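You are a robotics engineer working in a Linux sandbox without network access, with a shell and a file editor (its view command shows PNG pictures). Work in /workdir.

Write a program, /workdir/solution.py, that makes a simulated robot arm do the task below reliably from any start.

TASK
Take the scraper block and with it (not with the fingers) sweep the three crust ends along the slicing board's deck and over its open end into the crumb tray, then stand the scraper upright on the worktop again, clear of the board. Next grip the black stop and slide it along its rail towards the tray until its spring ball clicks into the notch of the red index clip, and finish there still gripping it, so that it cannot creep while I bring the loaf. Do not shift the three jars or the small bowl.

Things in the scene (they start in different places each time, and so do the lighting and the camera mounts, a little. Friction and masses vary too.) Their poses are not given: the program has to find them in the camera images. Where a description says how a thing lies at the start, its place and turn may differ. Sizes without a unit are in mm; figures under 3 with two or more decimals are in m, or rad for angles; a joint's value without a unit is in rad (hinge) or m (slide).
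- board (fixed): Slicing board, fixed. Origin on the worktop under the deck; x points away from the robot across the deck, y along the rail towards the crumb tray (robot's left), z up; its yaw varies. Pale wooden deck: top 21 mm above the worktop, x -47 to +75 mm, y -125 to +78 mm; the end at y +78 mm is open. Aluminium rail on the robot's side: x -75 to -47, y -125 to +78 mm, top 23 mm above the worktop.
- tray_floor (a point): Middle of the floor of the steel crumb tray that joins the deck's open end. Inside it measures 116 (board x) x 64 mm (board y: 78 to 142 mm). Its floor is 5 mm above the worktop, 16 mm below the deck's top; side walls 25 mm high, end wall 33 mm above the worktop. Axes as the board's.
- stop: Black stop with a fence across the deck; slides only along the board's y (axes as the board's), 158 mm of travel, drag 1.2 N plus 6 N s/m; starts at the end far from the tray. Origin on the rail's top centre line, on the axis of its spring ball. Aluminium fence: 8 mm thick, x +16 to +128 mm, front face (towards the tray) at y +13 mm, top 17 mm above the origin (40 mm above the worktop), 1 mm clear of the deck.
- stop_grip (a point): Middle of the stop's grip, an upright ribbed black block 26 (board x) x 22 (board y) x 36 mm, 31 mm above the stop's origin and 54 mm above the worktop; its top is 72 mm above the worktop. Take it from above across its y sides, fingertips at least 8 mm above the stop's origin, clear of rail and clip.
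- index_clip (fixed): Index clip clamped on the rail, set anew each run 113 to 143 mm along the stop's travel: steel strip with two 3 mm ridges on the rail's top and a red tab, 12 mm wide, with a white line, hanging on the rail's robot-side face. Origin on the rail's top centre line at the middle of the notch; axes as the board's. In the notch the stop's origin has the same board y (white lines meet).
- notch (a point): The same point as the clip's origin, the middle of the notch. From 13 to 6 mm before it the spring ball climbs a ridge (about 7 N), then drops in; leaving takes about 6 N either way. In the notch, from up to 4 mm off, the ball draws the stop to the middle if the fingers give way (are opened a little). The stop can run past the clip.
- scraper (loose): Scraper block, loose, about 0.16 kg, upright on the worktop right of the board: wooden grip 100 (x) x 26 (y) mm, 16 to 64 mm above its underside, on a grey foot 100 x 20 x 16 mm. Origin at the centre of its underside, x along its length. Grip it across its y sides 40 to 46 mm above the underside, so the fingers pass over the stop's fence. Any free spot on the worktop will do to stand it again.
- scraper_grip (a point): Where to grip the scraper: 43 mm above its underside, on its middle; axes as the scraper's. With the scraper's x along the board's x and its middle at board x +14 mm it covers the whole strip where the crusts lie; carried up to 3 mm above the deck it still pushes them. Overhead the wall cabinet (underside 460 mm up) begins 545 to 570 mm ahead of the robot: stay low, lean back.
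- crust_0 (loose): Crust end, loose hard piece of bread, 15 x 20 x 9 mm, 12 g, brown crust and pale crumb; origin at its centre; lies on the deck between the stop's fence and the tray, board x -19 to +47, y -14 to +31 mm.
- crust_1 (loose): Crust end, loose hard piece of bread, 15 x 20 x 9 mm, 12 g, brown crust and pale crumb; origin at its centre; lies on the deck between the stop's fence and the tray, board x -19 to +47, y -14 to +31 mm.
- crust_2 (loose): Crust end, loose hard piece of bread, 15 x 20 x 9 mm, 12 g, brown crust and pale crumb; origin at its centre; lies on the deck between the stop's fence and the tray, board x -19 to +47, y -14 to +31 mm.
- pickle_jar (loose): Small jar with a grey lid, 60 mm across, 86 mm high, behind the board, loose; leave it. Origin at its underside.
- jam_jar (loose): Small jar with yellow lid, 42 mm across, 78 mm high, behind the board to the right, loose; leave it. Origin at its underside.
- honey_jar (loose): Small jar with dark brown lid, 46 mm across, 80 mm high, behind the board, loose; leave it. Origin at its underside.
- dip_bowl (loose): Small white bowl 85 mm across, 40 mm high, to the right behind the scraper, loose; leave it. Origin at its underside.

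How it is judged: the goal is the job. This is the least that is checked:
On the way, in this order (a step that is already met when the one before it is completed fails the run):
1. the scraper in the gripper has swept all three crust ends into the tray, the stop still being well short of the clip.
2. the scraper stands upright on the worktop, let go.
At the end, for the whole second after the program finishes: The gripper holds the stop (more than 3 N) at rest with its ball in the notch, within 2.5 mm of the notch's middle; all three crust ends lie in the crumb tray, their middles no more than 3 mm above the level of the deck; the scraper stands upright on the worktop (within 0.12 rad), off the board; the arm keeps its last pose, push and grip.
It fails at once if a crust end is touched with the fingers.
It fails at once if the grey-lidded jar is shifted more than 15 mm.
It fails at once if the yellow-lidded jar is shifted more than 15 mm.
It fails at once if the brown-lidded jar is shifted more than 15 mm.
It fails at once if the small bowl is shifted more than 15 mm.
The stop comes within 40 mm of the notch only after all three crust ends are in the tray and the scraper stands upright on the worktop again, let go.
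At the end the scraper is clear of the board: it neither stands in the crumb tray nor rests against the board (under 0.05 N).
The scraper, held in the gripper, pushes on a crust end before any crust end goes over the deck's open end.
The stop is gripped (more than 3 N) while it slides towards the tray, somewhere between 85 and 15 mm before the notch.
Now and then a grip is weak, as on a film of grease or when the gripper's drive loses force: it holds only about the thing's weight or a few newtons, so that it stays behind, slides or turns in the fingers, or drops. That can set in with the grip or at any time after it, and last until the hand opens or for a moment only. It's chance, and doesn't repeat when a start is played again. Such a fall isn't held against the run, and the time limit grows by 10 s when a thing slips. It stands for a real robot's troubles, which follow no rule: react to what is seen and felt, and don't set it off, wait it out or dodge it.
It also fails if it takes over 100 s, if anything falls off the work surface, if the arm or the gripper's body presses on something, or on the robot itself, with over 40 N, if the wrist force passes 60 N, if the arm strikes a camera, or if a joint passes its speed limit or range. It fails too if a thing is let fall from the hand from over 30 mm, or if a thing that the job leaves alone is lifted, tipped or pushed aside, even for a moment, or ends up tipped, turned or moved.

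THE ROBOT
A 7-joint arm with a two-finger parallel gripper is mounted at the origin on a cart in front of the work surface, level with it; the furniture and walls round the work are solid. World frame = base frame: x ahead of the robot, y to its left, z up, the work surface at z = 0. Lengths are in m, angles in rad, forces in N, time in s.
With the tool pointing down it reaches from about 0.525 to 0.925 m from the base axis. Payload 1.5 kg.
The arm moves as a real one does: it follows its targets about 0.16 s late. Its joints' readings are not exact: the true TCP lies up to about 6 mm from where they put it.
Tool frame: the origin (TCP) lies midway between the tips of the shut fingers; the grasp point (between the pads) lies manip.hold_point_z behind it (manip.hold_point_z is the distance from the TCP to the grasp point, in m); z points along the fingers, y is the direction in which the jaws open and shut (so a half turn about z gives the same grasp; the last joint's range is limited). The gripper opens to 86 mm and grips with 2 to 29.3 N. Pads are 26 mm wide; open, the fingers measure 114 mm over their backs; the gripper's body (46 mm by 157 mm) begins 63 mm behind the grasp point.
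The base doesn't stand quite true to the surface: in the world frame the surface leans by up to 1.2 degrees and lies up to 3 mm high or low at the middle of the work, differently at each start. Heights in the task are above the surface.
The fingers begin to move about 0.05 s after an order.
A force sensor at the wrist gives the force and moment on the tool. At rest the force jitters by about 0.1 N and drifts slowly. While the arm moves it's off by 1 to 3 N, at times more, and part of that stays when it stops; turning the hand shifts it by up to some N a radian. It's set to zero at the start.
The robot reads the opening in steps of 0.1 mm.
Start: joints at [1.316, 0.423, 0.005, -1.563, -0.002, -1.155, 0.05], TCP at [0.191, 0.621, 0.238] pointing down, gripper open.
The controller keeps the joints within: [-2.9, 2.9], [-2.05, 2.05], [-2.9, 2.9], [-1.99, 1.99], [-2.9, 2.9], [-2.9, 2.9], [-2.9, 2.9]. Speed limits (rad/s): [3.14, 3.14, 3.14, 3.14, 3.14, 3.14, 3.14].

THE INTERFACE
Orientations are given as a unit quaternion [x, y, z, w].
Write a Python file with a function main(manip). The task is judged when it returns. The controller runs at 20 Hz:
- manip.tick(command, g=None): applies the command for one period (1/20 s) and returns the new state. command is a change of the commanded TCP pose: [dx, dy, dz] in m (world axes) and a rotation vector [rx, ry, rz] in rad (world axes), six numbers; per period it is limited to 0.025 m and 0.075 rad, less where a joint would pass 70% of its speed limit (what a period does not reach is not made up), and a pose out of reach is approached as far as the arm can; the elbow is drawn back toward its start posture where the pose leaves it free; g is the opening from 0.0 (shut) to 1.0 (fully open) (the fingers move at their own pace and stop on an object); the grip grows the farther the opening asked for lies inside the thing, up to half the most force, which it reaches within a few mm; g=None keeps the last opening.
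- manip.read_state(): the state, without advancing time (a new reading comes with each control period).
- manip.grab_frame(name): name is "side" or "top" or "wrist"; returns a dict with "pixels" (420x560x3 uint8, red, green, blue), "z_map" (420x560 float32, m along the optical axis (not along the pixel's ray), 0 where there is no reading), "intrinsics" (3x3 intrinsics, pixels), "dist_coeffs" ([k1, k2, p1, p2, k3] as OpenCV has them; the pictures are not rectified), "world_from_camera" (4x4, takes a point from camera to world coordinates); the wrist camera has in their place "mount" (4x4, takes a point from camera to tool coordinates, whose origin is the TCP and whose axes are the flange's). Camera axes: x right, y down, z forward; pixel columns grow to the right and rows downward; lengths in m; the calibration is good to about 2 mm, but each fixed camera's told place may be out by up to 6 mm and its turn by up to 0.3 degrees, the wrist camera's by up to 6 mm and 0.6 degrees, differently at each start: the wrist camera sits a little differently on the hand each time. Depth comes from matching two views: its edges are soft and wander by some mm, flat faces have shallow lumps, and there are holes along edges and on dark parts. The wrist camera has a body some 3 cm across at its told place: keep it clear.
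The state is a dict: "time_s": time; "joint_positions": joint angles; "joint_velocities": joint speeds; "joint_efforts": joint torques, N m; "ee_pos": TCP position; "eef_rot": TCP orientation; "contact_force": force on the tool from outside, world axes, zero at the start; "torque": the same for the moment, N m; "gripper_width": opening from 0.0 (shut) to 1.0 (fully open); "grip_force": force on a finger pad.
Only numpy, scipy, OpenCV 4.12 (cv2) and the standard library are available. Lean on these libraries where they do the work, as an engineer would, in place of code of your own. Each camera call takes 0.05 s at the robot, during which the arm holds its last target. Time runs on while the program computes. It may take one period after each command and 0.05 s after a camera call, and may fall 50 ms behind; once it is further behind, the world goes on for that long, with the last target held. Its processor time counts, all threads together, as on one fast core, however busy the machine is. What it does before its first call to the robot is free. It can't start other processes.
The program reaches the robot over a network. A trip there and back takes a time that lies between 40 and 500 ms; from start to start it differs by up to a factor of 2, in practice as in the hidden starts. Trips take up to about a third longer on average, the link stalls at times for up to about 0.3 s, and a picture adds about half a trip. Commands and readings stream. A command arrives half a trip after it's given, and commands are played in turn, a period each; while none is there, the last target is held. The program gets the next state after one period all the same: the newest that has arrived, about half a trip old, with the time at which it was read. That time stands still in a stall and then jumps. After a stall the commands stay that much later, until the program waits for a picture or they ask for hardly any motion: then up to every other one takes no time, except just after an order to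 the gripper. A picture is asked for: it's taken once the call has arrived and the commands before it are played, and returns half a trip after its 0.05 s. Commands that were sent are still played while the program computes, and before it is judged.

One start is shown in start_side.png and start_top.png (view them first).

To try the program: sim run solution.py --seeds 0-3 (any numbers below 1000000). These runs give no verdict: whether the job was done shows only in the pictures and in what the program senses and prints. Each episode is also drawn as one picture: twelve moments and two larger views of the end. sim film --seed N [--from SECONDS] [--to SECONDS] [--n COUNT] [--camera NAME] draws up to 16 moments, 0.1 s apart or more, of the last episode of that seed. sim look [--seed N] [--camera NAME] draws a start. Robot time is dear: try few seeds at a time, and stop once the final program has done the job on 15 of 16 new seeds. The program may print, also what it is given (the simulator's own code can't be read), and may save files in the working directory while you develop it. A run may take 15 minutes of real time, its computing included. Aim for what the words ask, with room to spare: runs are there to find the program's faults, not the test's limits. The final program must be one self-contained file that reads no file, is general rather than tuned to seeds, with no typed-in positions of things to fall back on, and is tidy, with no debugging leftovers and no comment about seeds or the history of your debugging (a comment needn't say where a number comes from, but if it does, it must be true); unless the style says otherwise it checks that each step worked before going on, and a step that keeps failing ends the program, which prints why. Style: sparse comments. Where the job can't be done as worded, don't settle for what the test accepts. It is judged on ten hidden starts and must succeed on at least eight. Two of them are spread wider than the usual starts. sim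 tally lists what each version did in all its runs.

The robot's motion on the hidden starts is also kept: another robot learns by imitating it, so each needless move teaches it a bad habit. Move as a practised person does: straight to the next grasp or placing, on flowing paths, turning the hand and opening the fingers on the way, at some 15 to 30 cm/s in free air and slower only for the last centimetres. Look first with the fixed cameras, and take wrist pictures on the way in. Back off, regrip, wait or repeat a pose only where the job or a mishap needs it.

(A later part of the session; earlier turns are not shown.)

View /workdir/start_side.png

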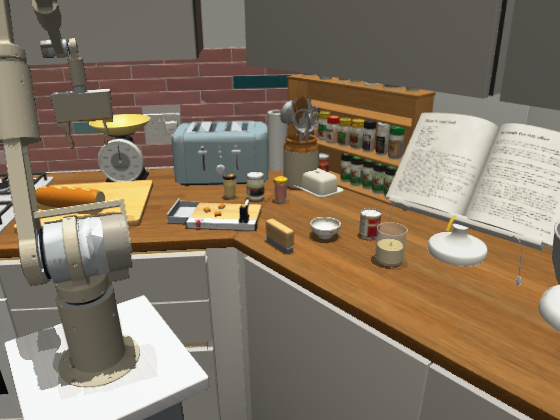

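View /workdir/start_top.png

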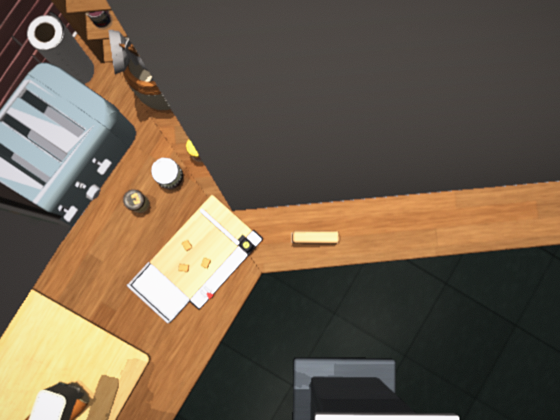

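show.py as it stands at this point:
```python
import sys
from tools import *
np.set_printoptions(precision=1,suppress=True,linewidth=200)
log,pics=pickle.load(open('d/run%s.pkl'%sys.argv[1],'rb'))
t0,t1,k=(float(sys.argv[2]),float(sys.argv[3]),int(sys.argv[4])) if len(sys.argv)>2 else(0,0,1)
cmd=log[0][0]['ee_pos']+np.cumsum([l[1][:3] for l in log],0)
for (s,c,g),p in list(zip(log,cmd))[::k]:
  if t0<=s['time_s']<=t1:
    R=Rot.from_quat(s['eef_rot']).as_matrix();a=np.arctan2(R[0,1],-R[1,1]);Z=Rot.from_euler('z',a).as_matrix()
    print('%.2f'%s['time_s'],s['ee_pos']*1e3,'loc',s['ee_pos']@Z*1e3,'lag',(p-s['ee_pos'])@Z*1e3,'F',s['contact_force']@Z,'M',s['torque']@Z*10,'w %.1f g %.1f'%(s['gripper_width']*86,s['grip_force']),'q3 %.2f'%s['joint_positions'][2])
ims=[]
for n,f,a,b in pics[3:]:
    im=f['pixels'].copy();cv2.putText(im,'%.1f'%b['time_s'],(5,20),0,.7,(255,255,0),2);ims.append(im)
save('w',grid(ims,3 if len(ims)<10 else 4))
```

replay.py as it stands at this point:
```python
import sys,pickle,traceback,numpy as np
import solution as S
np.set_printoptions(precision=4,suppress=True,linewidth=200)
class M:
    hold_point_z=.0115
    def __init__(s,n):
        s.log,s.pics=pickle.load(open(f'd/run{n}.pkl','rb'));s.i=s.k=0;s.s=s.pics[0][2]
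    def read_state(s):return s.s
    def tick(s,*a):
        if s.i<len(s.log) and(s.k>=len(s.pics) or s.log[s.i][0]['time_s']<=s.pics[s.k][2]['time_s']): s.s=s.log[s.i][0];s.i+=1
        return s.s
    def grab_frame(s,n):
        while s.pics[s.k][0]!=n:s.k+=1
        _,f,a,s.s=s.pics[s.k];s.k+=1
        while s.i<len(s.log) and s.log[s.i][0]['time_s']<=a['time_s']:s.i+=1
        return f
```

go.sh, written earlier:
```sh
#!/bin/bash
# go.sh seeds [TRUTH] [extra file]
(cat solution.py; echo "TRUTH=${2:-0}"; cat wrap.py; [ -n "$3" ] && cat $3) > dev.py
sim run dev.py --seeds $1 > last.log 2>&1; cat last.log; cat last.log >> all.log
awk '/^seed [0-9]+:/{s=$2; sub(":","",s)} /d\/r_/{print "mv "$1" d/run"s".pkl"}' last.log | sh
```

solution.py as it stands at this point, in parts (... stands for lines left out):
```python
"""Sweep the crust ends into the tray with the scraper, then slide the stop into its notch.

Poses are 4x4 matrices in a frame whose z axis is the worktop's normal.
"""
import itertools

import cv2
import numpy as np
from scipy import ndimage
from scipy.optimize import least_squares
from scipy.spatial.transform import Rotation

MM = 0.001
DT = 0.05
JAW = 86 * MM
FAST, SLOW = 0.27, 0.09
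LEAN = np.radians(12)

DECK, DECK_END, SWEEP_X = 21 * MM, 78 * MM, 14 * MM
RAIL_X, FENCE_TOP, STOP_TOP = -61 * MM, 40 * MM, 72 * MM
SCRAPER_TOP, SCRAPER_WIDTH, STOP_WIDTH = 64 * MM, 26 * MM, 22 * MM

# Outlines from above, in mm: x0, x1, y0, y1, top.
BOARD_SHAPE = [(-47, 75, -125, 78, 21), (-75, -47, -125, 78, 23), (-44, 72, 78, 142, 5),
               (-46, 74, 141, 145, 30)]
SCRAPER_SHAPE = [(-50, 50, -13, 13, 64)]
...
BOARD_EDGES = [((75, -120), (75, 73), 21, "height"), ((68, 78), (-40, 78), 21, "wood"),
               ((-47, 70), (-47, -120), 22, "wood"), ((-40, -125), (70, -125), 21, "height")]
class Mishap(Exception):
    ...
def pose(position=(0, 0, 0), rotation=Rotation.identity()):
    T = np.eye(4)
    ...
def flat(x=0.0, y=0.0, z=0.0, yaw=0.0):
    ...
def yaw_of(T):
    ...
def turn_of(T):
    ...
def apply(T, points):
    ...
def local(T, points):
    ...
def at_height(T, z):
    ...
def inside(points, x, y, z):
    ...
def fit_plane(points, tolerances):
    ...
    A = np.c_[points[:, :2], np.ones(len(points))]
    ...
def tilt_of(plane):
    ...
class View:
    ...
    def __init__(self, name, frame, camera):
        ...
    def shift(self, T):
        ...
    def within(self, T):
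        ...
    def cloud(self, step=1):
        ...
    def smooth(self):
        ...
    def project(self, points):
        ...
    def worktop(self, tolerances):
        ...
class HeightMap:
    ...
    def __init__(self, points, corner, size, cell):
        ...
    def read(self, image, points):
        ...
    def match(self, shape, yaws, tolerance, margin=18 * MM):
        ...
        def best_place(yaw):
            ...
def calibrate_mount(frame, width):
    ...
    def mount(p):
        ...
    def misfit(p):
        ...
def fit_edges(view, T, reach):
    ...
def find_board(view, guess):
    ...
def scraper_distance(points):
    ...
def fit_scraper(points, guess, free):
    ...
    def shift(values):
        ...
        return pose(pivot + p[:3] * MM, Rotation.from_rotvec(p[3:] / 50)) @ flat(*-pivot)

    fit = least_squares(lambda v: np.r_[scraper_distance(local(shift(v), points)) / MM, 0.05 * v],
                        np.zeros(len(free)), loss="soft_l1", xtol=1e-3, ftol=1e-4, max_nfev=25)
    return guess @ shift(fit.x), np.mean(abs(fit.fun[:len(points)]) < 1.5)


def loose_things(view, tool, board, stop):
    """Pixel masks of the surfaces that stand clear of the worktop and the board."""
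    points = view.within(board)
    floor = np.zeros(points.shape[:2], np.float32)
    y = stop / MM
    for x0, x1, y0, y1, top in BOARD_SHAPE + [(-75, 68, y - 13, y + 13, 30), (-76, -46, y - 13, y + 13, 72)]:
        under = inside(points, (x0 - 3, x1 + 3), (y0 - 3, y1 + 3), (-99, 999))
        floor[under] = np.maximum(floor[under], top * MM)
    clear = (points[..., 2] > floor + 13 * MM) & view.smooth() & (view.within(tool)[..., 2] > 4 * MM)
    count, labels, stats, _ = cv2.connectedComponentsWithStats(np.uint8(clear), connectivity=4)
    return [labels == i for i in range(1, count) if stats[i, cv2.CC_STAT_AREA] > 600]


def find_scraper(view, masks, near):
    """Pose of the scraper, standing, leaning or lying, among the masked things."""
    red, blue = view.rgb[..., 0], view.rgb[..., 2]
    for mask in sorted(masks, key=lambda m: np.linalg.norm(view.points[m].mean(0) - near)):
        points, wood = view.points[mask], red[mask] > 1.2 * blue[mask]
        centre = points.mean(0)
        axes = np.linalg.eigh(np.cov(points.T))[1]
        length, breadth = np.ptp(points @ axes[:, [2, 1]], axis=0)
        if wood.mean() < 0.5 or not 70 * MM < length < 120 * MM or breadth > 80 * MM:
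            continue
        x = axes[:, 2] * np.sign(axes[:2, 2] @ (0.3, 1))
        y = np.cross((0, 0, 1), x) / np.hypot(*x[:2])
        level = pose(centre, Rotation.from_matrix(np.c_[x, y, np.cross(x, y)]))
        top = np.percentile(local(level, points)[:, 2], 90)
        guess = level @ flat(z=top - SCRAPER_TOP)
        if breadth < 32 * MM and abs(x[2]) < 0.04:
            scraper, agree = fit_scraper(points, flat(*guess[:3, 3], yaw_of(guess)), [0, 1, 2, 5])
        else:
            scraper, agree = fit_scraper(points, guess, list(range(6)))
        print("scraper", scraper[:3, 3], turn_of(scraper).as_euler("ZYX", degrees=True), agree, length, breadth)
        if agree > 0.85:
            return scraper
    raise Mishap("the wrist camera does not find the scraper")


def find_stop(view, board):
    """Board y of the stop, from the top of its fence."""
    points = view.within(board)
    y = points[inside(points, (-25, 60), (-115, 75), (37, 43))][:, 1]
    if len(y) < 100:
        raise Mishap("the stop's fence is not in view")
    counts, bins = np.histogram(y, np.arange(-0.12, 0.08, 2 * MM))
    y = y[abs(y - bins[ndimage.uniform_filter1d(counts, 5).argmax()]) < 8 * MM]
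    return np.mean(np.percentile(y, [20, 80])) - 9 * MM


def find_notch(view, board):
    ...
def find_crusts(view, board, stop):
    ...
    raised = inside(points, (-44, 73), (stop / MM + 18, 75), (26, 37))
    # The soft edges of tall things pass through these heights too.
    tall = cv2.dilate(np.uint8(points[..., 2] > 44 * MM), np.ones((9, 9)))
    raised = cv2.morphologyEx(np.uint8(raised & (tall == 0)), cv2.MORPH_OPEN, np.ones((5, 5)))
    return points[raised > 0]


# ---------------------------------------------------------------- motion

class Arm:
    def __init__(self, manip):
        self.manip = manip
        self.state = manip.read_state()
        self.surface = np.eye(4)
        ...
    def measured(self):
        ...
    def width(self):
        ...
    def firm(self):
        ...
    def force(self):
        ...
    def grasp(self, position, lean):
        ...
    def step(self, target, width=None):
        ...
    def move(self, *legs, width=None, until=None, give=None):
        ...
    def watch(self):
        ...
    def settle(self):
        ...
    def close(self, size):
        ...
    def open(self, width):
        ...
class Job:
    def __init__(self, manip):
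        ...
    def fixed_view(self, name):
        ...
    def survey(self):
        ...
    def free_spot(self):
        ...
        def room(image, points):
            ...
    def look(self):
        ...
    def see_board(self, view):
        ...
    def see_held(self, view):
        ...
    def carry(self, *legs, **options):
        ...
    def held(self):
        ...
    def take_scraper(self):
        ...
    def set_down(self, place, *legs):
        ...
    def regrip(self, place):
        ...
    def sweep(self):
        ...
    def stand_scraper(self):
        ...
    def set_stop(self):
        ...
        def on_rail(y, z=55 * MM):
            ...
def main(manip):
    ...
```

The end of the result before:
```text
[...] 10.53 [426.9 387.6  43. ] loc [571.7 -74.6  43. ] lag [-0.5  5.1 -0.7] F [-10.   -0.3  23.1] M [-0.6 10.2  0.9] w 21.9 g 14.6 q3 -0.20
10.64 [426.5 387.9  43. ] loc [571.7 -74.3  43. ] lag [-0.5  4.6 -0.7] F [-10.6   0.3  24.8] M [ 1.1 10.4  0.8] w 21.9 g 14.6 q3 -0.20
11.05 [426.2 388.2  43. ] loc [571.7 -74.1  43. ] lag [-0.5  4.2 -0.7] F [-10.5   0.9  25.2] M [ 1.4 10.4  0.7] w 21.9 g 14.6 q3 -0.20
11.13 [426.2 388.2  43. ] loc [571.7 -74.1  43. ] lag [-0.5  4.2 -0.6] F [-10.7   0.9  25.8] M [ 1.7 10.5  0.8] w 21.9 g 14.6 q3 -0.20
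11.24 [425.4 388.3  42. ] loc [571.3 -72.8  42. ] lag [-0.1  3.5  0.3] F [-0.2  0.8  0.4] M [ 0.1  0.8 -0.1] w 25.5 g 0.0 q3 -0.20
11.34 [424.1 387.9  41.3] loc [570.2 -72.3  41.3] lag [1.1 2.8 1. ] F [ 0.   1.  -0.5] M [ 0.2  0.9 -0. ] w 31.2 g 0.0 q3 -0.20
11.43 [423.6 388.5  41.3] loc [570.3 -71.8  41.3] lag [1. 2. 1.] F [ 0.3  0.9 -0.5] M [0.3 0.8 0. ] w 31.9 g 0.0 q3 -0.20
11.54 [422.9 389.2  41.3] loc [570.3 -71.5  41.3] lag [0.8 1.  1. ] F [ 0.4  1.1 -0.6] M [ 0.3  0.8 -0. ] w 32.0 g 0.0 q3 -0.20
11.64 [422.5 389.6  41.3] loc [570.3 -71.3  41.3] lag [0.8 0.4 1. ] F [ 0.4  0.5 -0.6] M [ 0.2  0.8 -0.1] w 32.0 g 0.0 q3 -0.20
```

```bash
cd /workdir; cat > x1.py <<'E'
def _main(manip):
    j = Job(manip); arm = j.arm
    reach = np.linalg.norm(apply(j.board, (RAIL_X, 0.04, 0))[:2])
    lean = np.clip((reach - 0.52) / 0.27, 0, np.radians(15))
    on_rail = lambda y, z=55 * MM: j.board @ arm.grasp((RAIL_X, y, z), lean)
    arm.move((on_rail(j.stop, .11), FAST), width=.044)
    v = j.look(); j.see_board(v); notch = find_notch(v, j.board)
    arm.move((on_rail(j.stop, 92 * MM), 0.12), (on_rail(j.stop), SLOW))
    arm.close(STOP_WIDTH)
    w = [STOP_WIDTH - .2 * MM]; step = arm.step; n = [0]
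    def soft(T, width=None):
        n[0] += 1
        if n[0] > 6: w[0] += (arm.state['grip_force'] - 6) * .003 * MM
        step(T, w[0])
    arm.step = soft; arm.watch = lambda: None
    arm.move((on_rail(notch - 20 * MM), 0.13), (on_rail(notch), 0.035))
    for _ in range(6): arm.step(arm.target)
    arm.step = step; print(w)
    for _ in range(6): arm.step(arm.target, .012)
    j.see_board(j.look())
    print("end", (j.stop - notch) / MM, (local(j.board, arm.measured()[:3, 3])[1] - j.stop) / MM, arm.force @ j.board[:3, :3])
    return j
E
./go.sh 4-5 1 x1.py;  python3 show.py 4 4.8 8.5 2;python3 show.py 5 4.8 8.5 2
```

```text
seed 4: ran (10.57 s, 0.57 s of it while the program computed)
  peaks (forces smoothed over 0.04 s; joint_speed as a share of its limit): {'wrist_N': 13.92, 'joint_speed': 0.15}
  printed:
    [0.021789629998646684]
    end -0.17700210128078486 0.22237518100318154 [ 6.8881 -5.0922 -8.6362]
    done at 8.1583 grip 14.649793803691864
    TRUTH: released stop moved -0.04 mm
    d/r_153260_2408.pkl
seed 5: ran (10.21 s, 0.56 s of it while the program computed)
  peaks (forces smoothed over 0.04 s; joint_speed as a share of its limit): {'wrist_N': 16.03, 'joint_speed': 0.17}
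  printed:
    [0.021795353473536665]
    end -0.3028486505976119 0.41074232258308735 [-2.3326  0.1601  7.2363]
    done at 7.9583 grip 14.650256931781769
    TRUTH: released stop moved -0.06 mm
    d/r_153254_2407.pkl
seed 4 drawn, picture: /workdir/pics/film_29_4.png
seed 5 drawn, picture: /workdir/pics/film_29_5.png
2 run
4.88 [517.7 314.4  62.1] loc [ 574.3 -192.5   62.1] lag [ -3.2   0.8 -20.7] F [1.1 0.6 0.5] M [ 0.2  0.7 -0. ] w 44.0 g 0.0 q3 -0.14
4.99 [517.2 314.4  53. ] loc [ 573.8 -192.7   53. ] lag [ -2.9   0.5 -11.6] F [ 0.2  0.6 -0.6] M [ 0.4  0.8 -0. ] w 44.0 g 0.0 q3 -0.14
5.08 [516.2 313.8  46.8] loc [ 572.6 -192.4   46.8] lag [-1.8  0.1 -5.4] F [ 1.6  1.6 -0.4] M [ 0.4  0.9 -0. ] w 44.0 g 0.0 q3 -0.14
5.19 [515.5 313.4  43.2] loc [ 571.9 -192.1   43.2] lag [-1.  -0.1 -1.8] F [ 0.2  1.  -0.7] M [0.2 0.8 0. ] w 40.4 g 0.0 q3 -0.13
5.29 [515.5 313.3  42.4] loc [ 571.9 -192.1   42.4] lag [-1.  -0.1 -1. ] F [ 0.4  0.8 -0. ] M [ 0.2  0.8 -0.1] w 26.0 g 0.0 q3 -0.13
5.38 [515.5 313.4  42.4] loc [ 571.9 -191.9   42.4] lag [-1.  -0.2 -1. ] F [0.  1.  0.7] M [ 2.   1.2 -0.2] w 21.9 g 14.6 q3 -0.13
5.49 [515.5 313.3  42.4] loc [ 571.9 -191.9   42.4] lag [-1.   0.8 -1. ] F [-0.   1.1  1.7] M [ 2.6  1.1 -0. ] w 21.9 g 14.6 q3 -0.13
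5.58 [515.5 313.3  42.4] loc [ 571.9 -191.9   42.4] lag [-1.   5.9 -0.9] F [0.  1.3 2.2] M [2.7 1.2 0. ] w 21.9 g 14.6 q3 -0.13
5.67 [515.5 313.3  42.4] loc [ 571.9 -191.9   42.4] lag [-1.  16.3 -0.8] F [-0.2  1.3  2.5] M [2.9 1.1 0. ] w 21.9 g 14.6 q3 -0.13
5.79 [515.5 313.3  42.4] loc [ 571.9 -191.9   42.4] lag [-0.9 29.1 -0.7] F [-0.3  1.8  3.6] M [3.  0.9 0.4] w 22.0 g 6.1 q3 -0.13
5.88 [515.4 313.4  42.3] loc [ 572.  -191.5   42.3] lag [-1.  42.  -0.6] F [-2.6 -1.5  7.7] M [-1.7  3.  -0.2] w 22.0 g 6.4 q3 -0.13
5.99 [511.5 317.2  41.4] loc [ 572.6 -185.3   41.4] lag [-1.4 49.6  0.4] F [-3.6 -2.  10.8] M [-2.4  3.1 -0.1] w 22.0 g 5.7 q3 -0.13
6.09 [503.8 323.9  40.5] loc [ 572.8 -175.1   40.5] lag [-1.6 52.3  1.4] F [-0.8 -1.4  6.4] M [-2.9  1.2 -0.2] w 22.0 g 3.6 q3 -0.14
6.18 [494.8 331.6  40. ] loc [ 572.7 -163.8   40. ] lag [-1.6 53.4  2. ] F [-1.  -0.9  5.4] M [-2.9  0.7 -0.4] w 22.0 g 3.1 q3 -0.14
6.29 [483.9 340.8  39.8] loc [ 572.6 -149.8   39.8] lag [-1.5 50.9  2.3] F [-1.6 -0.5  6. ] M [-2.9  0.7 -0.6] w 21.9 g 2.9 q3 -0.15
6.38 [475.6 347.8  39.9] loc [ 572.5 -139.    39.9] lag [-1.5 48.3  2.3] F [-0.7 -1.4  5.4] M [-3.   0.8 -0.7] w 21.9 g 3.1 q3 -0.15
6.47 [465.7 356.1  40. ] loc [ 572.5 -126.2   40. ] lag [-1.4 40.2  2.2] F [-2.  -2.2  5.1] M [-3.2  0.7 -1.2] w 21.9 g 3.7 q3 -0.16
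6.59 [454.3 365.6  40.1] loc [ 572.4 -111.7   40.1] lag [-1.4 29.   2.1] F [-1.5 -0.4  5.3] M [-2.7  0.5 -1.7] w 21.9 g 4.5 q3 -0.17
6.69 [445.8 372.8  40.2] loc [ 572.3 -100.8   40.2] lag [-1.3 21.3  2.1] F [-1.5 -1.1  6. ] M [-2.5  0.6 -2.3] w 21.9 g 5.3 q3 -0.18
6.79 [439.4 378.1  40.3] loc [572.2 -92.8  40.3] lag [-1.3 16.4  2. ] F [-1.1 -0.2  5.3] M [-2.3  0.7 -2.3] w 21.9 g 6.0 q3 -0.18
6.89 [435.3 381.6  40.3] loc [572.2 -87.4  40.3] lag [-1.3 13.8  2. ] F [-0.4 -0.6  6.7] M [-2.4  0.7 -2.4] w 21.9 g 6.4 q3 -0.19
6.98 [433.1 383.4  40.4] loc [572.3 -84.2  40.4] lag [-1.3 12.3  2. ] F [ 0.2 -6.2  3.8] M [-9.1  0.6 -3. ] w 21.9 g 6.8 q3 -0.19
7.09 [432.8 383.7  40.4] loc [572.5 -82.2  40.4] lag [-1.3 12.1  1.9] F [ 6.3 -9.5 -9.4] M [-13.3  -5.9  -1.3] w 22.0 g 8.4 q3 -0.20
7.19 [430.  386.   40.4] loc [572.5 -78.8  40.4] lag [-1.3  8.5  1.9] F [ 2.6 -5.5 -1.9] M [-6.8 -2.2 -0.5] w 22.0 g 7.4 q3 -0.20
7.29 [426.3 389.1  40.4] loc [572.4 -74.7  40.4] lag [-1.3  3.7  1.9] F [ 0.  -1.4  5. ] M [-2.   0.2 -0.6] w 21.9 g 6.3 q3 -0.20
7.38 [423.5 391.4  40.5] loc [572.2 -71.8  40.5] lag [-1.3  0.1  1.8] F [ 2.7 -2.5 -1.9] M [-5.1 -3.3 -2.3] w 21.9 g 6.5 q3 -0.20
7.48 [423.5 391.5  40.5] loc [572.2 -71.7  40.5] lag [-1.2  0.   1.8] F [ 7.4 -4.3 -9.7] M [-6.9 -7.9 -2. ] w 21.9 g 5.9 q3 -0.20
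7.59 [423.5 391.4  40.6] loc [572.2 -71.7  40.6] lag [-1.2  0.   1.8] F [ 7.1 -4.3 -9.7] M [-6.9 -7.4 -1.8] w 21.9 g 5.7 q3 -0.20
7.68 [423.5 391.4  40.6] loc [572.2 -71.6  40.6] lag [-1.2  0.   1.8] F [ 7.3 -4.4 -9.6] M [-6.9 -7.5 -1.7] w 21.9 g 5.6 q3 -0.20
8.22 [423.5 391.4  40.6] loc [572.2 -71.5  40.6] lag [-1.2  0.   1.7] F [ 7.3 -4.2 -9.1] M [-6.8 -7.6 -1.8] w 21.9 g 14.6 q3 -0.20
8.32 [423.5 391.4  40.6] loc [572.2 -71.5  40.6] lag [-1.2  0.   1.7] F [ 7.4 -4.2 -9.2] M [-6.8 -7.7 -1.9] w 21.9 g 14.6 q3 -0.20
8.41 [421.9 390.9  40.3] loc [570.7 -71.2  40.3] lag [ 0.2 -0.9  2. ] F [-0.6  1.2 -0.3] M [0.1 1.  0. ] w 27.4 g 0.0 q3 -0.20
8.50 [420.9 390.9  40.5] loc [570.  -71.   40.5] lag [ 0.8 -1.6  1.8] F [-0.   1.1 -0.5] M [0.2 0.8 0. ] w 31.3 g 0.0 q3 -0.20
4.86 [535.5 329.1  49.1] loc [ 584.  -232.5   49.1] lag [-0.5 -0.1 -9.9] F [-0.4  1.   0.7] M [-0.2  1.8  0.3] w 44.0 g 0.0 q3 -0.07
4.96 [535.3 329.2  43.6] loc [ 583.8 -232.3   43.6] lag [-0.4 -0.3 -4.5] F [-0.6  0.4 -0.1] M [-0.2  1.8  0.2] w 44.0 g 0.0 q3 -0.07
5.06 [535.3 329.2  41.1] loc [ 583.9 -232.3   41.1] lag [-0.5 -0.3 -1.9] F [-0.2 -0.3  0.3] M [-0.3  1.9  0.2] w 44.0 g 0.0 q3 -0.06
5.15 [535.5 329.3  40.6] loc [ 584.1 -232.4   40.6] lag [-0.6 -0.2 -1.4] F [-0.2 -0.6  0.6] M [-0.3  1.8  0.3] w 35.0 g 0.0 q3 -0.06
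5.25 [535.4 329.5  40.5] loc [ 584.1 -232.3   40.5] lag [-0.7 -0.4 -1.4] F [-1.4  0.5  2.2] M [3.4 2.4 1.5] w 21.9 g 14.7 q3 -0.06
5.36 [535.4 329.5  40.5] loc [ 584.1 -232.3   40.5] lag [-0.7 -0.2 -1.4] F [-1.5 -0.4  2.4] M [1.8 2.6 0.9] w 21.9 g 14.7 q3 -0.06
5.46 [535.4 329.5  40.5] loc [ 584.1 -232.3   40.5] lag [-0.7  2.4 -1.3] F [-1.5 -0.4  2.4] M [1.9 2.5 0.9] w 21.9 g 14.7 q3 -0.06
5.55 [535.4 329.5  40.5] loc [ 584.1 -232.3   40.5] lag [-0.7 10.3 -1.2] F [-1.8 -0.2  2.6] M [1.6 2.8 1. ] w 22.0 g 6.6 q3 -0.06
5.66 [535.2 329.6  40.5] loc [ 584.4 -231.6   40.5] lag [-0.8 22.2 -1. ] F [-5.9 -2.8 10.2] M [-2.3  5.4  0.4] w 22.0 g 7.1 q3 -0.06
5.76 [532.1 332.1  40.2] loc [ 585.  -226.2   40.2] lag [-1.  31.2 -0.6] F [-6.6 -2.5 14.1] M [-3.   5.6  0.5] w 22.0 g 7.6 q3 -0.07
5.86 [524.8 337.5  40.3] loc [ 585.1 -216.7   40.3] lag [-1.  35.1 -0.5] F [-7.5 -3.4 15.6] M [-3.2  5.7  0.7] w 22.0 g 7.6 q3 -0.07
5.96 [515.  344.8  40.3] loc [ 584.9 -204.9   40.3] lag [-1.  35.9 -0.4] F [-7.2 -2.8 14. ] M [-3.3  5.1  0.2] w 22.0 g 7.0 q3 -0.08
6.06 [504.3 352.9  40. ] loc [ 584.8 -192.1   40. ] lag [-1.1 35.4  0. ] F [-5.8 -3.1 11.4] M [-3.3  4.3 -0. ] w 22.0 g 6.0 q3 -0.09
6.16 [493.5 361.1  39.8] loc [ 584.7 -179.    39.8] lag [-1.2 34.6  0.4] F [-4.2 -3.1 10.4] M [-3.3  4.  -0.1] w 22.0 g 5.4 q3 -0.10
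6.26 [482.8 369.1  39.7] loc [ 584.7 -165.8   39.7] lag [-1.2 32.   0.7] F [-4.3 -2.2  9.3] M [-3.2  3.7 -0.2] w 22.0 g 5.1 q3 -0.11
6.36 [472.3 376.9  39.8] loc [ 584.6 -153.    39.8] lag [-1.1 25.8  0.7] F [-4.5 -3.4  9.4] M [-3.2  3.8 -0.3] w 22.0 g 4.9 q3 -0.12
6.46 [462.8 384.   39.8] loc [ 584.5 -141.6   39.8] lag [-1.1 18.1  0.7] F [-4.5 -3.   8.6] M [-2.8  3.4 -0.3] w 22.0 g 4.8 q3 -0.13
6.56 [455.6 389.4  39.8] loc [ 584.4 -133.    39.8] lag [-1.1 12.6  0.8] F [-4.9 -3.2  8.9] M [-2.3  3.5 -0.4] w 22.0 g 4.7 q3 -0.14
6.64 [451.6 392.3  39.8] loc [ 584.4 -128.1   39.8] lag [-1.1 11.1  0.8] F [-3.6 -2.4 10.1] M [-2.2  3.6 -0.4] w 22.0 g 5.0 q3 -0.15
6.76 [447.8 395.1  39.9] loc [ 584.4 -123.2   39.9] lag [-1.1  9.6  0.8] F [-5.4 -2.6  9.3] M [-2.2  3.4 -0.3] w 22.0 g 5.3 q3 -0.16
6.86 [446.2 396.3  40. ] loc [ 584.5 -120.6   40. ] lag [-1.1 10.   0.7] F [ 1.1 -7.7 -1.9] M [-9.8  1.1 -1.8] w 22.0 g 7.3 q3 -0.16
6.96 [445.3 397.   40.1] loc [ 584.7 -118.2   40.1] lag [-1.1  9.7  0.6] F [  6.7 -10.2 -13.3] M [-12.9  -2.9  -2. ] w 22.0 g 8.3 q3 -0.17
7.06 [441.9 399.5  40. ] loc [ 584.6 -114.6   40. ] lag [-1.1  5.5  0.6] F [-0.6 -4.4  1.5] M [-6.1  2.4 -0.4] w 22.0 g 6.6 q3 -0.17
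7.16 [439.1 401.6  40. ] loc [ 584.5 -111.7   40. ] lag [-1.   2.   0.7] F [-3.1 -1.3  6.2] M [-1.9  2.5  0.3] w 22.0 g 5.0 q3 -0.18
7.26 [437.  403.2  40. ] loc [ 584.3 -110.    40. ] lag [-1.1 -0.7  0.7] F [-4.3  0.2  8.5] M [2.4 3.1 0.9] w 21.9 g 4.1 q3 -0.18
7.36 [436.3 403.7  40. ] loc [ 584.2 -109.5   40. ] lag [-1.1 -1.5  0.7] F [-3.6 -1.2  7.4] M [-0.7  3.3 -0.4] w 21.9 g 4.5 q3 -0.18
7.46 [436.3 403.7  40. ] loc [ 584.2 -109.5   40. ] lag [-1.1 -1.5  0.7] F [-3.4 -0.5  7.1] M [ 0.4  3.  -0. ] w 21.9 g 4.9 q3 -0.18
7.56 [436.3 403.7  40. ] loc [ 584.2 -109.5   40. ] lag [-1.1 -1.5  0.7] F [-3.4 -0.7  7.2] M [ 0.4  3.  -0.1] w 21.9 g 14.7 q3 -0.18
7.66 [436.3 403.7  40. ] loc [ 584.2 -109.5   40. ] lag [-1.1 -1.5  0.7] F [-3.4 -0.6  7.2] M [ 0.4  2.9 -0.1] w 21.9 g 14.7 q3 -0.18
8.00 [436.3 403.7  40. ] loc [ 584.2 -109.5   40. ] lag [-1.1 -1.5  0.7] F [-3.4 -0.6  7.1] M [ 0.4  3.  -0.1] w 21.9 g 14.7 q3 -0.18
8.11 [436.2 403.7  39.8] loc [ 584.2 -109.6   39.8] lag [-1.1 -1.6  0.8] F [-0.7 -1.2  0.3] M [-0.3  1.9  0.4] w 22.5 g 0.0 q3 -0.18
8.20 [435.6 403.4  39.5] loc [ 583.5 -109.4   39.5] lag [-0.4 -1.9  1.2] F [-0.7 -0.8  0.4] M [-0.5  1.8  0.2] w 30.1 g 0.0 q3 -0.18
8.31 [435.4 403.3  39.4] loc [ 583.3 -109.4   39.4] lag [-0.2 -1.9  1.2] F [-0.5 -0.6  0.3] M [-0.3  1.8  0.3] w 31.8 g 0.0 q3 -0.18
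8.39 [435.8 402.8  39.7] loc [ 583.3 -109.4   39.7] lag [-0.1 -1.3  1. ] F [-0.7 -0.8 -0.2] M [-0.4  1.9  0.3] w 32.0 g 0.0 q3 -0.18
8.49 [436.3 402.5  40.4] loc [ 583.4 -109.5   40.4] lag [-0.1 -0.8  0.3] F [-0.4 -0.6  0.1] M [-0.4  1.7  0.3] w 32.0 g 0.0 q3 -0.18
```

```bash
cd /workdir; python3 - <<'E'
s=open('solution.py').read()
a=s.index("# ---------------------------------------------------------------- motion")
s=s[:a]+'''def tray_load(view, board):
    """How many crust ends' worth of bread lies in the tray."""
    points = view.within(board)
    bread = inside(points, (-43, 71), (78, 141), (8, 32)) & (view.rgb[..., 0] > 1.25 * view.rgb[..., 2])
    heights = HeightMap(points[bread & view.smooth()], (-0.05, 0.07), (0.13, 0.08), MM * 1.5)
    return np.nansum(heights.z - 5 * MM) * heights.cell ** 2 / (15 * 20 * 9 * MM ** 3)


# ---------------------------------------------------------------- motion

class Arm:
    def __init__(self, manip, surface):
        self.manip, self.surface = manip, surface
        self.state = manip.read_state()
        self.target = self.measured()
        self.rest_force = self.state["contact_force"]
        self.speed = 0.0
        self.holding = None

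    def measured(self):
        tool = pose(self.state["ee_pos"], Rotation.from_quat(self.state["eef_rot"]))
        return np.linalg.inv(self.surface) @ tool

    @property
    def width(self):
        return self.state["gripper_width"] * JAW

    @property
    def firm(self):
        return self.state["grip_force"] > 11

    @property
    def force(self):
        return (self.state["contact_force"] - self.rest_force) @ self.surface[:3, :3]

    def grasp(self, position, lean):
        """Tool pose that takes a point across y from above, leaning back towards -x."""
        T = pose(position, Rotation.from_euler("YX", [-lean, np.pi]))
        return T @ flat(z=self.manip.hold_point_z)

    def step(self, target, width=None):
        old, new = self.surface @ self.target, self.surface @ target
        command = np.r_[new[:3, 3] - old[:3, 3], (turn_of(new) * turn_of(old).inv()).as_rotvec()]
        before = self.state
        self.state = self.manip.tick(command, None if width is None else width / JAW)
        self.target = target
        elapsed = self.state["time_s"] - before["time_s"]
        if elapsed > 0:
            self.speed = np.linalg.norm(self.state["ee_pos"] - before["ee_pos"]) / elapsed

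    def path(self, legs):
        """One pose per period, flowing through (pose, speed) legs with rounded corners."""
        first = turn_of(self.target)
        knots, times = [np.r_[self.target[:3, 3], 0, 0, 0]], [0.0]
        for T, speed in legs:
            knots.append(np.r_[T[:3, 3], (turn_of(T) * first.inv()).as_rotvec()])
            distance, angle = np.linalg.norm((knots[-1] - knots[-2]).reshape(2, 3), axis=1)
            times.append(times[-1] + max(distance / speed, angle / TURN_RATE, 1e-3))
        window = np.hanning(10)[1:-1]
        pad = (len(window) - 1) * DT
        t = np.arange(DT - pad, times[-1] + pad + DT, DT)
        smooth = [np.convolve(np.interp(t, times, k), window / window.sum(), "valid")
                  for k in np.transpose(knots)]
        return [pose(p[:3], Rotation.from_rotvec(p[3:]) * first) for p in np.transpose(smooth)]

    def move(self, *legs, width=None, until=None):
        """True if until() cut the move short."""
        for T in self.path(legs):
            self.step(T, width)
            self.watch()
            if until and until():
                return True
        return False

    def slide(self, *legs):
        """Move along a rail with a lighter grip, so that the pads give way across it."""
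        width = self.holding - 0.24 * MM
        path = self.path(legs)
        for i, T in enumerate(path + path[-1:] * 3):
            if i > 6:
                width += 0.003 * MM * (self.state["grip_force"] - 8)
            self.step(T, width)
            self.watch()
        self.step(self.target, self.holding - SQUEEZE)

    def watch(self):
        if self.holding and self.width < self.holding - 4 * MM:
            raise Mishap("the grip was lost")
        if np.linalg.norm(self.force) > 35:
            raise Mishap("the hand ran into something")

    def halt(self):
        """Take back the part of the commanded motion that the arm has not made."""
        for T in self.path([(self.measured(), FAST)]):
            self.step(T)

    def settle(self):
        since = self.state["time_s"]
        for _ in range(30):
            self.step(self.target)
            if self.speed < 0.012 and self.state["time_s"] > since + 0.12:
                break

    def close(self, size):
        for _ in range(26):
            self.step(self.target, size - SQUEEZE)
            if self.firm and self.width < size + MM:
                break
        if abs(self.width - size) > 3 * MM or not self.firm:
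            raise Mishap("the fingers found no firm grip")
        self.holding = size

    def open(self, width):
        self.holding = None
        wide_enough = min(self.width + 3 * MM, width - MM)
        for _ in range(20):
            self.step(self.target, width)
            if self.width > wide_enough:
                break


# ---------------------------------------------------------------- the job

class Job:
    def __init__(self, manip):
        self.manip = manip
        self.mount = calibrate_mount(manip.grab_frame("wrist"), manip.read_state()["gripper_width"] * JAW)
        (top, plane), (side, other) = self.fixed_view("top"), self.fixed_view("side")
        heights, hidden = (HeightMap(v.cloud(), *WORKSPACE, 5 * MM) for v in (top, side))
        heights.z = np.where(np.isnan(heights.z), hidden.z, heights.z)
        score, self.board = heights.match(BOARD_SHAPE, np.radians(np.arange(0, 100, 6)), 12 * MM)
        if score < 0.2:
            raise Mishap("the fixed cameras do not find the board")
        score, self.scraper = heights.match(SCRAPER_SHAPE, np.radians(np.arange(0, 180, 9)), 30 * MM)
        if score < 0.3:
            raise Mishap("the fixed cameras do not find the scraper")
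        rail = np.mgrid[-61:-60, -115:70, 0:1].reshape(3, -1).T * MM
        profile = heights.read(np.nan_to_num(heights.z), apply(self.board, rail))
        self.stop = rail[ndimage.uniform_filter1d(profile, 22).argmax(), 1]
        self.spot = free_spot(heights, self.board)
        self.home = self.notch = self.grip = None
        self.lane = SWEEP_X
        self.swept = self.parked = False
        plane = (plane + other) / 2
        self.arm = Arm(manip, pose((0, 0, plane[2]), tilt_of(plane)))

    def run(self):
        for tries_left in reversed(range(TRIES)):
            try:
                if not self.parked:
                    self.use_scraper()
                self.set_stop()
                return
            except Mishap as why:
                if not tries_left:
                    raise
                print(f"Trying again: {why}.")
                self.back_off()

    def back_off(self):
        arm = self.arm
        if self.grip is not None and arm.holding == SCRAPER_WIDTH:
            self.scraper = at_height(arm.measured() @ np.linalg.inv(self.grip), self.board[2, 3])
        arm.halt()
        if arm.holding == SCRAPER_WIDTH and abs(arm.width - SCRAPER_WIDTH) < 2 * MM:
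            return
        arm.open(max(arm.width, 44 * MM))
        if arm.target[2, 3] < HOVER - 5 * MM:
            arm.move((at_height(arm.target, HOVER), 0.15))

    # ---- looking

    def fixed_view(self, name):
        """View levelled on the worktop, and the worktop's plane as that camera has it."""
        frame = self.manip.grab_frame(name)
        view = View(name, frame, frame["world_from_camera"])
        plane = view.worktop((14, 10, 7, 5, 5, 4, 4))
        view.shift(np.linalg.inv(pose((0, 0, plane[2]), tilt_of(plane))))
        return view, plane

    def look(self, settle=True):
        """Wrist view, levelled about the fingertips."""
        arm = self.arm
        if settle:
            arm.settle()
        frame = self.manip.grab_frame("wrist")
        arm.state = self.manip.read_state()
        arm.rest_force = arm.state["contact_force"]
        tool = arm.measured()
        astray = np.linalg.inv(arm.target) @ tool
        if np.linalg.norm(astray[:3, 3]) > 5 * MM or turn_of(astray).magnitude() > 0.03:
            arm.target = tool
        view = View("wrist", frame, tool @ self.mount)
        plane = view.worktop((8, 5, 3, 2, 2))
        view.shift(pose(tool[:3, 3], tilt_of(plane).inv()) @ flat(*-tool[:3, 3]))
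        view.tool, view.ground = tool, plane @ (tool[0, 3], tool[1, 3], 1)
        return view

    def see_board(self, view):
        self.board = find_board(view, self.board)
        self.stop = find_stop(view, self.board, self.stop)

    def see_held(self, view):
        """Update the tool's pose on the scraper. True if the grip has proved weak."""
        expected = view.tool @ np.linalg.inv(self.grip)
        between = inside(view.within(view.tool), (-15, 75), (-11, 11), (-62, 35))
        points = view.points[between & view.smooth() & (view.points[..., 2] > view.ground + 45 * MM)]
        if len(points) < 500:
            raise Mishap("the scraper is not in the hand")
        slope, height = np.polyfit(*local(expected, points)[:, [0, 2]].T, 1)
        guess = expected @ pose((0, 0, height), tilt_of((slope, 0))) @ flat(z=-SCRAPER_TOP)
        scraper, agree = fit_scraper(points, guess, [0, 2, 4])
        if agree < 0.7:
            raise Mishap("the scraper's pose in the hand is unclear")
        slip = np.linalg.inv(expected) @ scraper
        print("held", slip[:3, 3] / MM, np.degrees(turn_of(slip).magnitude()), agree)  #DBG
        self.grip = np.linalg.inv(scraper) @ view.tool
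        return abs(slip[2, 3]) > 3 * MM or turn_of(slip).magnitude() > 0.06 or not self.arm.firm

    def see_crusts(self, view):
        """Note whether the deck is clear, and else where to sweep again."""
        left = find_crusts(view, self.board, self.stop)
        print("left", len(left))  #DBG
        self.swept = len(left) < 40
        if not self.swept:
            self.lane = np.clip(left[:, 0].mean(), SWEEP_X - 5 * MM, SWEEP_X + 5 * MM)
            self.parked = False
            raise Mishap("a crust end is still on the deck")

    def see_standing(self):
        for name in ("top", "side"):
            points = local(self.scraper, self.fixed_view(name)[0].cloud())
            heights = HeightMap(points, (-0.09, -0.06), (0.18, 0.12), 5 * MM)
            score = heights.match(SCRAPER_SHAPE, (-0.1, 0, 0.1), 30 * MM)[0]
            print("standing", name, score)  #DBG
            if score > 0.3:
                return
        self.parked = False
        raise Mishap("the scraper does not stand where it was put")

    # ---- the scraper

    def held(self):
        return self.arm.target @ np.linalg.inv(self.grip)

    def carry(self, *legs, until=None):
        """Move the scraper through (pose, speed) legs."""
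        return self.arm.move(*[(T @ self.grip, speed) for T, speed in legs], until=until)

    def use_scraper(self):
        if not self.arm.holding:
            self.locate_scraper()
            if self.swept and self.stands_clear():
                self.parked = True
                return
            self.take_scraper()
        if not self.swept:
            self.sweep()
        self.stand_scraper()

    def locate_scraper(self):
        """Swing round the base to above the scraper, getting below the cabinet early, and look."""
        arm = self.arm
        goal = at_height(flat(*self.scraper[:3, 3], yaw_of(self.scraper)) @ arm.grasp((0, 0, 0), LEAN), HOVER)
        ends = np.array([arm.target[:3, 3], goal[:3, 3]])
        radius, bearing = np.hypot(ends[:, 0], ends[:, 1]), np.arctan2(ends[:, 1], ends[:, 0])
        turn = Slerp([0, 1], Rotation.concatenate([turn_of(arm.target), turn_of(goal)]))
        legs = []
        for s in np.linspace(0, 1, 9)[1:]:
            r, a, z = (np.interp(s, [0, end], v) for end, v in ((1, radius), (1, bearing), (0.5, ends[:, 2])))
            legs.append((pose((r * np.cos(a), r * np.sin(a), z), turn(s)), FAST))
        arm.move(*legs, width=50 * MM)
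        view = self.look()
        self.board = at_height(self.board, view.ground)
        if self.home is not None:
            with contextlib.suppress(Mishap):
                self.see_board(view)
        self.scraper = find_scraper(view, loose_things(view, self.board, self.stop), self.scraper[:3, 3])
        if self.home is None:
            self.home = self.scraper

    def stands_clear(self):
        outline = apply(self.scraper, np.mgrid[-56:57:8, -18:19:18, 0:1].reshape(3, -1).T * MM)
        outline = local(self.board, outline)
        on_board = inside(outline, (-77, 77), (-127, 146), (-99, 99)).any()
        return not on_board and abs(outline[:, 2]).max() < 5 * MM and self.scraper[2, 2] > 0.995

    def take_scraper(self):
        if self.scraper[2, 2] < 0.8:
            raise Mishap("the scraper lies on its side")
        self.grip = self.arm.grasp((0, 0, 43 * MM), LEAN)
        self.carry((self.scraper @ flat(z=38 * MM), 0.15), (self.scraper, SLOW))
        self.arm.close(SCRAPER_WIDTH)

    def set_down(self, place, *legs):
        """Lower the scraper on to place and let go."""
        arm = self.arm
        rest = place @ flat(z=-0.5 * MM), 0.05

        def touched():
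            return arm.force[2] > 7

        early = self.carry(*legs, (at_height(place, min(place[2, 3] + 12 * MM, self.held()[2, 3])), 0.12),
                           rest, until=touched)
        arm.settle()
        if early and not touched():
            self.carry((at_height(place, self.held()[2, 3]), SLOW), rest)
            arm.settle()
        self.scraper = place
        arm.open(44 * MM)

    def regrip(self, place):
        print("The grip on the scraper is weak: setting it down to grip it anew.")
        self.set_down(place)
        self.grip = self.arm.grasp((0, 0, 43 * MM), LEAN)
        self.carry((place, SLOW))
        self.arm.close(SCRAPER_WIDTH)

    def sweep_start(self, z):
        return self.board @ flat(self.lane, max(-50 * MM, self.stop + 31 * MM), z)

    def climb(self, low):
        """Legs from a low pose to above the sweep's start, high enough to pass over the stop."""
        over = self.sweep_start(STOP_TOP + 12 * MM)
        way = over[:3, 3] - low[:3, 3]
        share = np.clip(1 - 0.19 / max(np.linalg.norm(way), MM), 0, 1)
        yaw = yaw_of(low) * (1 - share) + yaw_of(over) * share
        crest = at_height(flat(*low[:3, 3] + share * way, yaw), over[2, 3])
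        return [(at_height(low, min(low[2, 3] + 40 * MM, over[2, 3])), 0.15), (crest, FAST), (over, FAST)]

    def lift(self, *legs):
        """Carry the scraper off; if the grip weakens before it has left, grip it anew."""
        start = self.held()

        def weak():
            return not self.arm.firm and abs(self.held() - start)[:3, 3].max() < 30 * MM

        resting = abs(start - self.scraper)[:3, 3].max() < 2 * MM
        if self.carry(*legs, until=weak if resting else None):
            self.regrip(start)
            self.carry(*legs)

    def sweep(self):
        self.lift(*self.climb(self.held()))
        view = self.look()
        weak = self.see_held(view)
        self.see_board(view)
        print("board", self.board[:3, 3], np.degrees(yaw_of(self.board)), view.ground, self.stop)  #DBG
        start, end = self.sweep_start(DECK), self.board @ flat(self.lane, DECK_END - 5 * MM, DECK)
        legs = [(start @ flat(z=28 * MM), 0.15)]
        if weak:
            self.carry(*legs)
            self.regrip(start)
            legs = []
        skim = flat(z=2.5 * MM)
        self.carry(*legs, (start @ skim, SLOW), (end @ skim, 0.11), (end @ flat(y=2 * MM, z=25 * MM), SLOW))
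        view = self.look()
        if self.see_held(view):
            self.regrip(end)
        self.see_crusts(view)

    def stand_scraper(self):
        here = self.held()
        if self.spot is not None and local(self.board, here[:3, 3])[1] > self.stop + 50 * MM:
            place = self.board @ self.spot
            high = max(place[2, 3] + 46 * MM, here[2, 3])
            legs = [(at_height(here, high), 0.12), (at_height(place, high), 0.2)]
        else:
            place = self.home
            legs = self.climb(here)[:1] + [(T, FAST) for T, _ in self.climb(place)[::-1]]
        self.set_down(place, *legs)
        self.parked = True

    # ---- the stop

    def set_stop(self):
        arm = self.arm
        # Lean away from the cabinet as far as the arm's inner reach allows at the clip.
        reach = np.linalg.norm(apply(self.board, (RAIL_X, 0.04, 0))[:2])
        lean = np.clip((reach - 0.52) / 0.27, 0, np.radians(15))

        def at_stop(z):
            return self.board @ arm.grasp((RAIL_X, self.stop, z), lean)

        clear = max(arm.target[2, 3], self.board[2, 3] + 92 * MM)
        arm.move((at_height(arm.target, clear), 0.16), (at_stop(0.11), FAST), width=44 * MM)
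        self.see_standing()
        view = self.look(settle=False)
        self.see_board(view)
        self.see_crusts(view)
        if self.notch is None:
            self.notch = find_notch(view, self.board)
        print("board", self.board[:3, 3], np.degrees(yaw_of(self.board)), view.ground, self.stop, self.notch)  #DBG
        arm.move((at_stop(92 * MM), 0.12), (at_stop(55 * MM), SLOW))
        arm.close(STOP_WIDTH)
        self.stop = local(self.board, arm.measured() @ (0, 0, -self.manip.hold_point_z, 1) @ np.eye(4, 3))[1]
        for _ in range(4):
            way = self.notch - self.stop
            if abs(way) > NOTCH_TOLERANCE:
                near, goal = (flat(*self.board[:3, 1] * d) @ arm.target for d in (max(way - 20 * MM, 0), way))
                arm.slide((near, 0.13), (goal, 0.035))
            view = self.look()
            self.see_board(view)
            print("end", (self.stop - self.notch) / MM, tray_load(view, self.board))  #DBG
            if not arm.firm:
                print("The grip on the stop is weak: gripping it anew.")
                arm.open(30 * MM)
                arm.close(STOP_WIDTH)
            elif abs(self.notch - self.stop) <= NOTCH_TOLERANCE:
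                if tray_load(view, self.board) < 1.8:
                    print("The deck is clear, but the tray seems to hold fewer than three crust ends.")
                return
        raise Mishap("the stop does not settle in the notch")


def main(manip):
    try:
        job = Job(manip)  #DBG
        job.run()  #DBG
        print("Done: the stop is held in the notch.")
        return job  #DBG
    except Mishap as why:
        print(f"Giving up: {why}.")
'''
s=s.replace('''def tray_load(''','''def free_spot(heights, board):
    """Nearest place to the tray, in the board's frame, with room for scraper and hand, or None."""
    z = ndimage.median_filter(np.nan_to_num(heights.z, nan=0.03), 3)
    cells = np.moveaxis(np.indices(z.shape + (1,))[..., 0], 0, -1) * heights.cell + (*heights.corner, 0)
    z[inside(local(board, cells), (-78, 78), (-128, 147), (-50, 50)) & (z < 0.03)] = 0.03
    low, tall = (ndimage.distance_transform_edt(z < limit) * heights.cell for limit in (12 * MM, 55 * MM))
    spots = np.mgrid[-40:200:5, 0:300:5, 0:1].reshape(3, -1).T * MM
    end = np.array([SWEEP_X, DECK_END, 0])

    def room(image, points):
        return heights.read(image, apply(board, points))

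    ok = (room(tall, spots) > 0.1) & (room(tall, (spots + end) / 2) > 0.08)
    for x, y in [(x, 0) for x in range(-40, 41, 20)] + [(0, -20), (0, 20)]:
        ok &= room(low, spots + np.array([x, y, 0]) * MM) > 30 * MM
    reach = np.linalg.norm(apply(board, spots), axis=1)
    spots = spots[ok & (reach > 0.6) & (reach < 0.84)]
    return flat(*spots[np.linalg.norm(spots - end, axis=1).argmin()]) if len(spots) else None


def tray_load(''')
s=s.replace("import itertools\n","import contextlib\nimport itertools\n").replace("import Rotation","import Rotation, Slerp")
s=s.replace('''FAST, SLOW = 0.27, 0.09
LEAN = np.radians(12)
''','''SQUEEZE = 8 * MM
FAST, SLOW, TURN_RATE = 0.27, 0.09, 1.0
HOVER = 0.102
LEAN = np.radians(12)
NOTCH_TOLERANCE = 1.3 * MM
TRIES = 6
WORKSPACE = (0.2, -0.4), (0.7, 1.25)
''')
s=s.replace("def loose_things(view, tool, board, stop)","def loose_things(view, board, stop)").replace("(view.within(tool)[..., 2] > 4 * MM)","(view.within(view.tool)[..., 2] > 4 * MM)")
s=s.replace('''def find_stop(view, board):
    """Board y of the stop, from the top of its fence."""''','''def find_stop(view, board, last):
    """Board y of the stop, from the top of its fence; as last seen if that is hidden."""''').replace('''        raise Mishap("the stop's fence is not in view")''','''        return last''')
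s=s.replace('''agree, length, breadth)''','''agree, length, breadth)  #DBG''')
open('solution.py','w').write(s)
E
cat > rep.py <<'E'
from replay import *
for n in sys.argv[1:]:
    print('---',n)
    try:S.main(M(n))
    except Exception: traceback.print_exc(limit=-2)
E
python3 rep.py 2 6 7 9 2>&1 | cut -c1-200
```

```text
Traceback (most recent call last):
  File "/workdir/solution.py", line 552, in fixed_view
    frame = self.manip.grab_frame(name)
  File "/workdir/replay.py", line 13, in grab_frame
    while s.pics[s.k][0]!=n:s.k+=1
          ~~~~~~^^^^^
IndexError: list index out of range
Traceback (most recent call last):
  File "/workdir/solution.py", line 552, in fixed_view
    frame = self.manip.grab_frame(name)
  File "/workdir/replay.py", line 13, in grab_frame
    while s.pics[s.k][0]!=n:s.k+=1
          ~~~~~~^^^^^
IndexError: list index out of range
Traceback (most recent call last):
  File "/workdir/solution.py", line 563, in look
    frame = self.manip.grab_frame("wrist")
  File "/workdir/replay.py", line 13, in grab_frame
    while s.pics[s.k][0]!=n:s.k+=1
          ~~~~~~^^^^^
IndexError: list index out of range
Traceback (most recent call last):
  File "/workdir/solution.py", line 563, in look
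    frame = self.manip.grab_frame("wrist")
  File "/workdir/replay.py", line 13, in grab_frame
    while s.pics[s.k][0]!=n:s.k+=1
          ~~~~~~^^^^^
IndexError: list index out of range
--- 2
scraper [ 0.5377  0.0507 -0.0074] [115.2813   0.       0.    ] 0.9924953095684803 0.09649122619709571 0.02445612481153303
held [0.5603 0.     1.072 ] 1.250163391009207 1.0
board [ 0.4944  0.4074 -0.0099] 49.43993571310857 -0.009996624303410433 -0.09525679686665536
held [ 0.128  -0.      0.0226] 0.11242930630207092 1.0
left 0
standing top 0.623441093941483
left 0
Trying again: the red clip is not in view.
--- 6
scraper [ 0.528  -0.0311 -0.0071] [88.6385  0.      0.    ] 1.0 0.09489790531759401 0.024138864847573993
held [ 1.552   0.     -0.4025] 0.9767689991855019 1.0
board [ 0.4762  0.4053 -0.0085] 53.861493022108654 -0.008493719742027405 -0.09046146684885026
held [ 0.1732 -0.      0.0532] 0.12405157422512991 1.0
left 0
standing top 0.5858577704188916
left 0
Trying again: the red clip is not in view.
--- 7
scraper [ 0.5173  0.1475 -0.0046] [100.3148   0.       0.    ] 1.0 0.09723760080358644 0.024748576430612568
held [ 0.9034 -0.     -0.3451] 0.8298362900629203 1.0
board [ 0.4928  0.3978 -0.0062] 52.04586452127122 -0.006182242721793705 -0.085
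held [-0.1022  0.     -0.0202] 0.013237115766432123 1.0
left 913
Trying again: a crust end is still on the deck.
--- 9
scraper [ 0.5179  0.1512 -0.0002] [114.0086   0.       0.    ] 0.996268656716418 0.09553720329947217 0.024093887278340054
held [-1.7902  0.      0.4519] 0.6041087096713631 1.0
board [ 0.5158  0.3529 -0.0023] 61.42338863031213 -0.002407331549345088 -0.085
held [0.0155 0.     0.005 ] 0.03532188249318747 1.0
left 1080
Trying again: a crust end is still on the deck.
```

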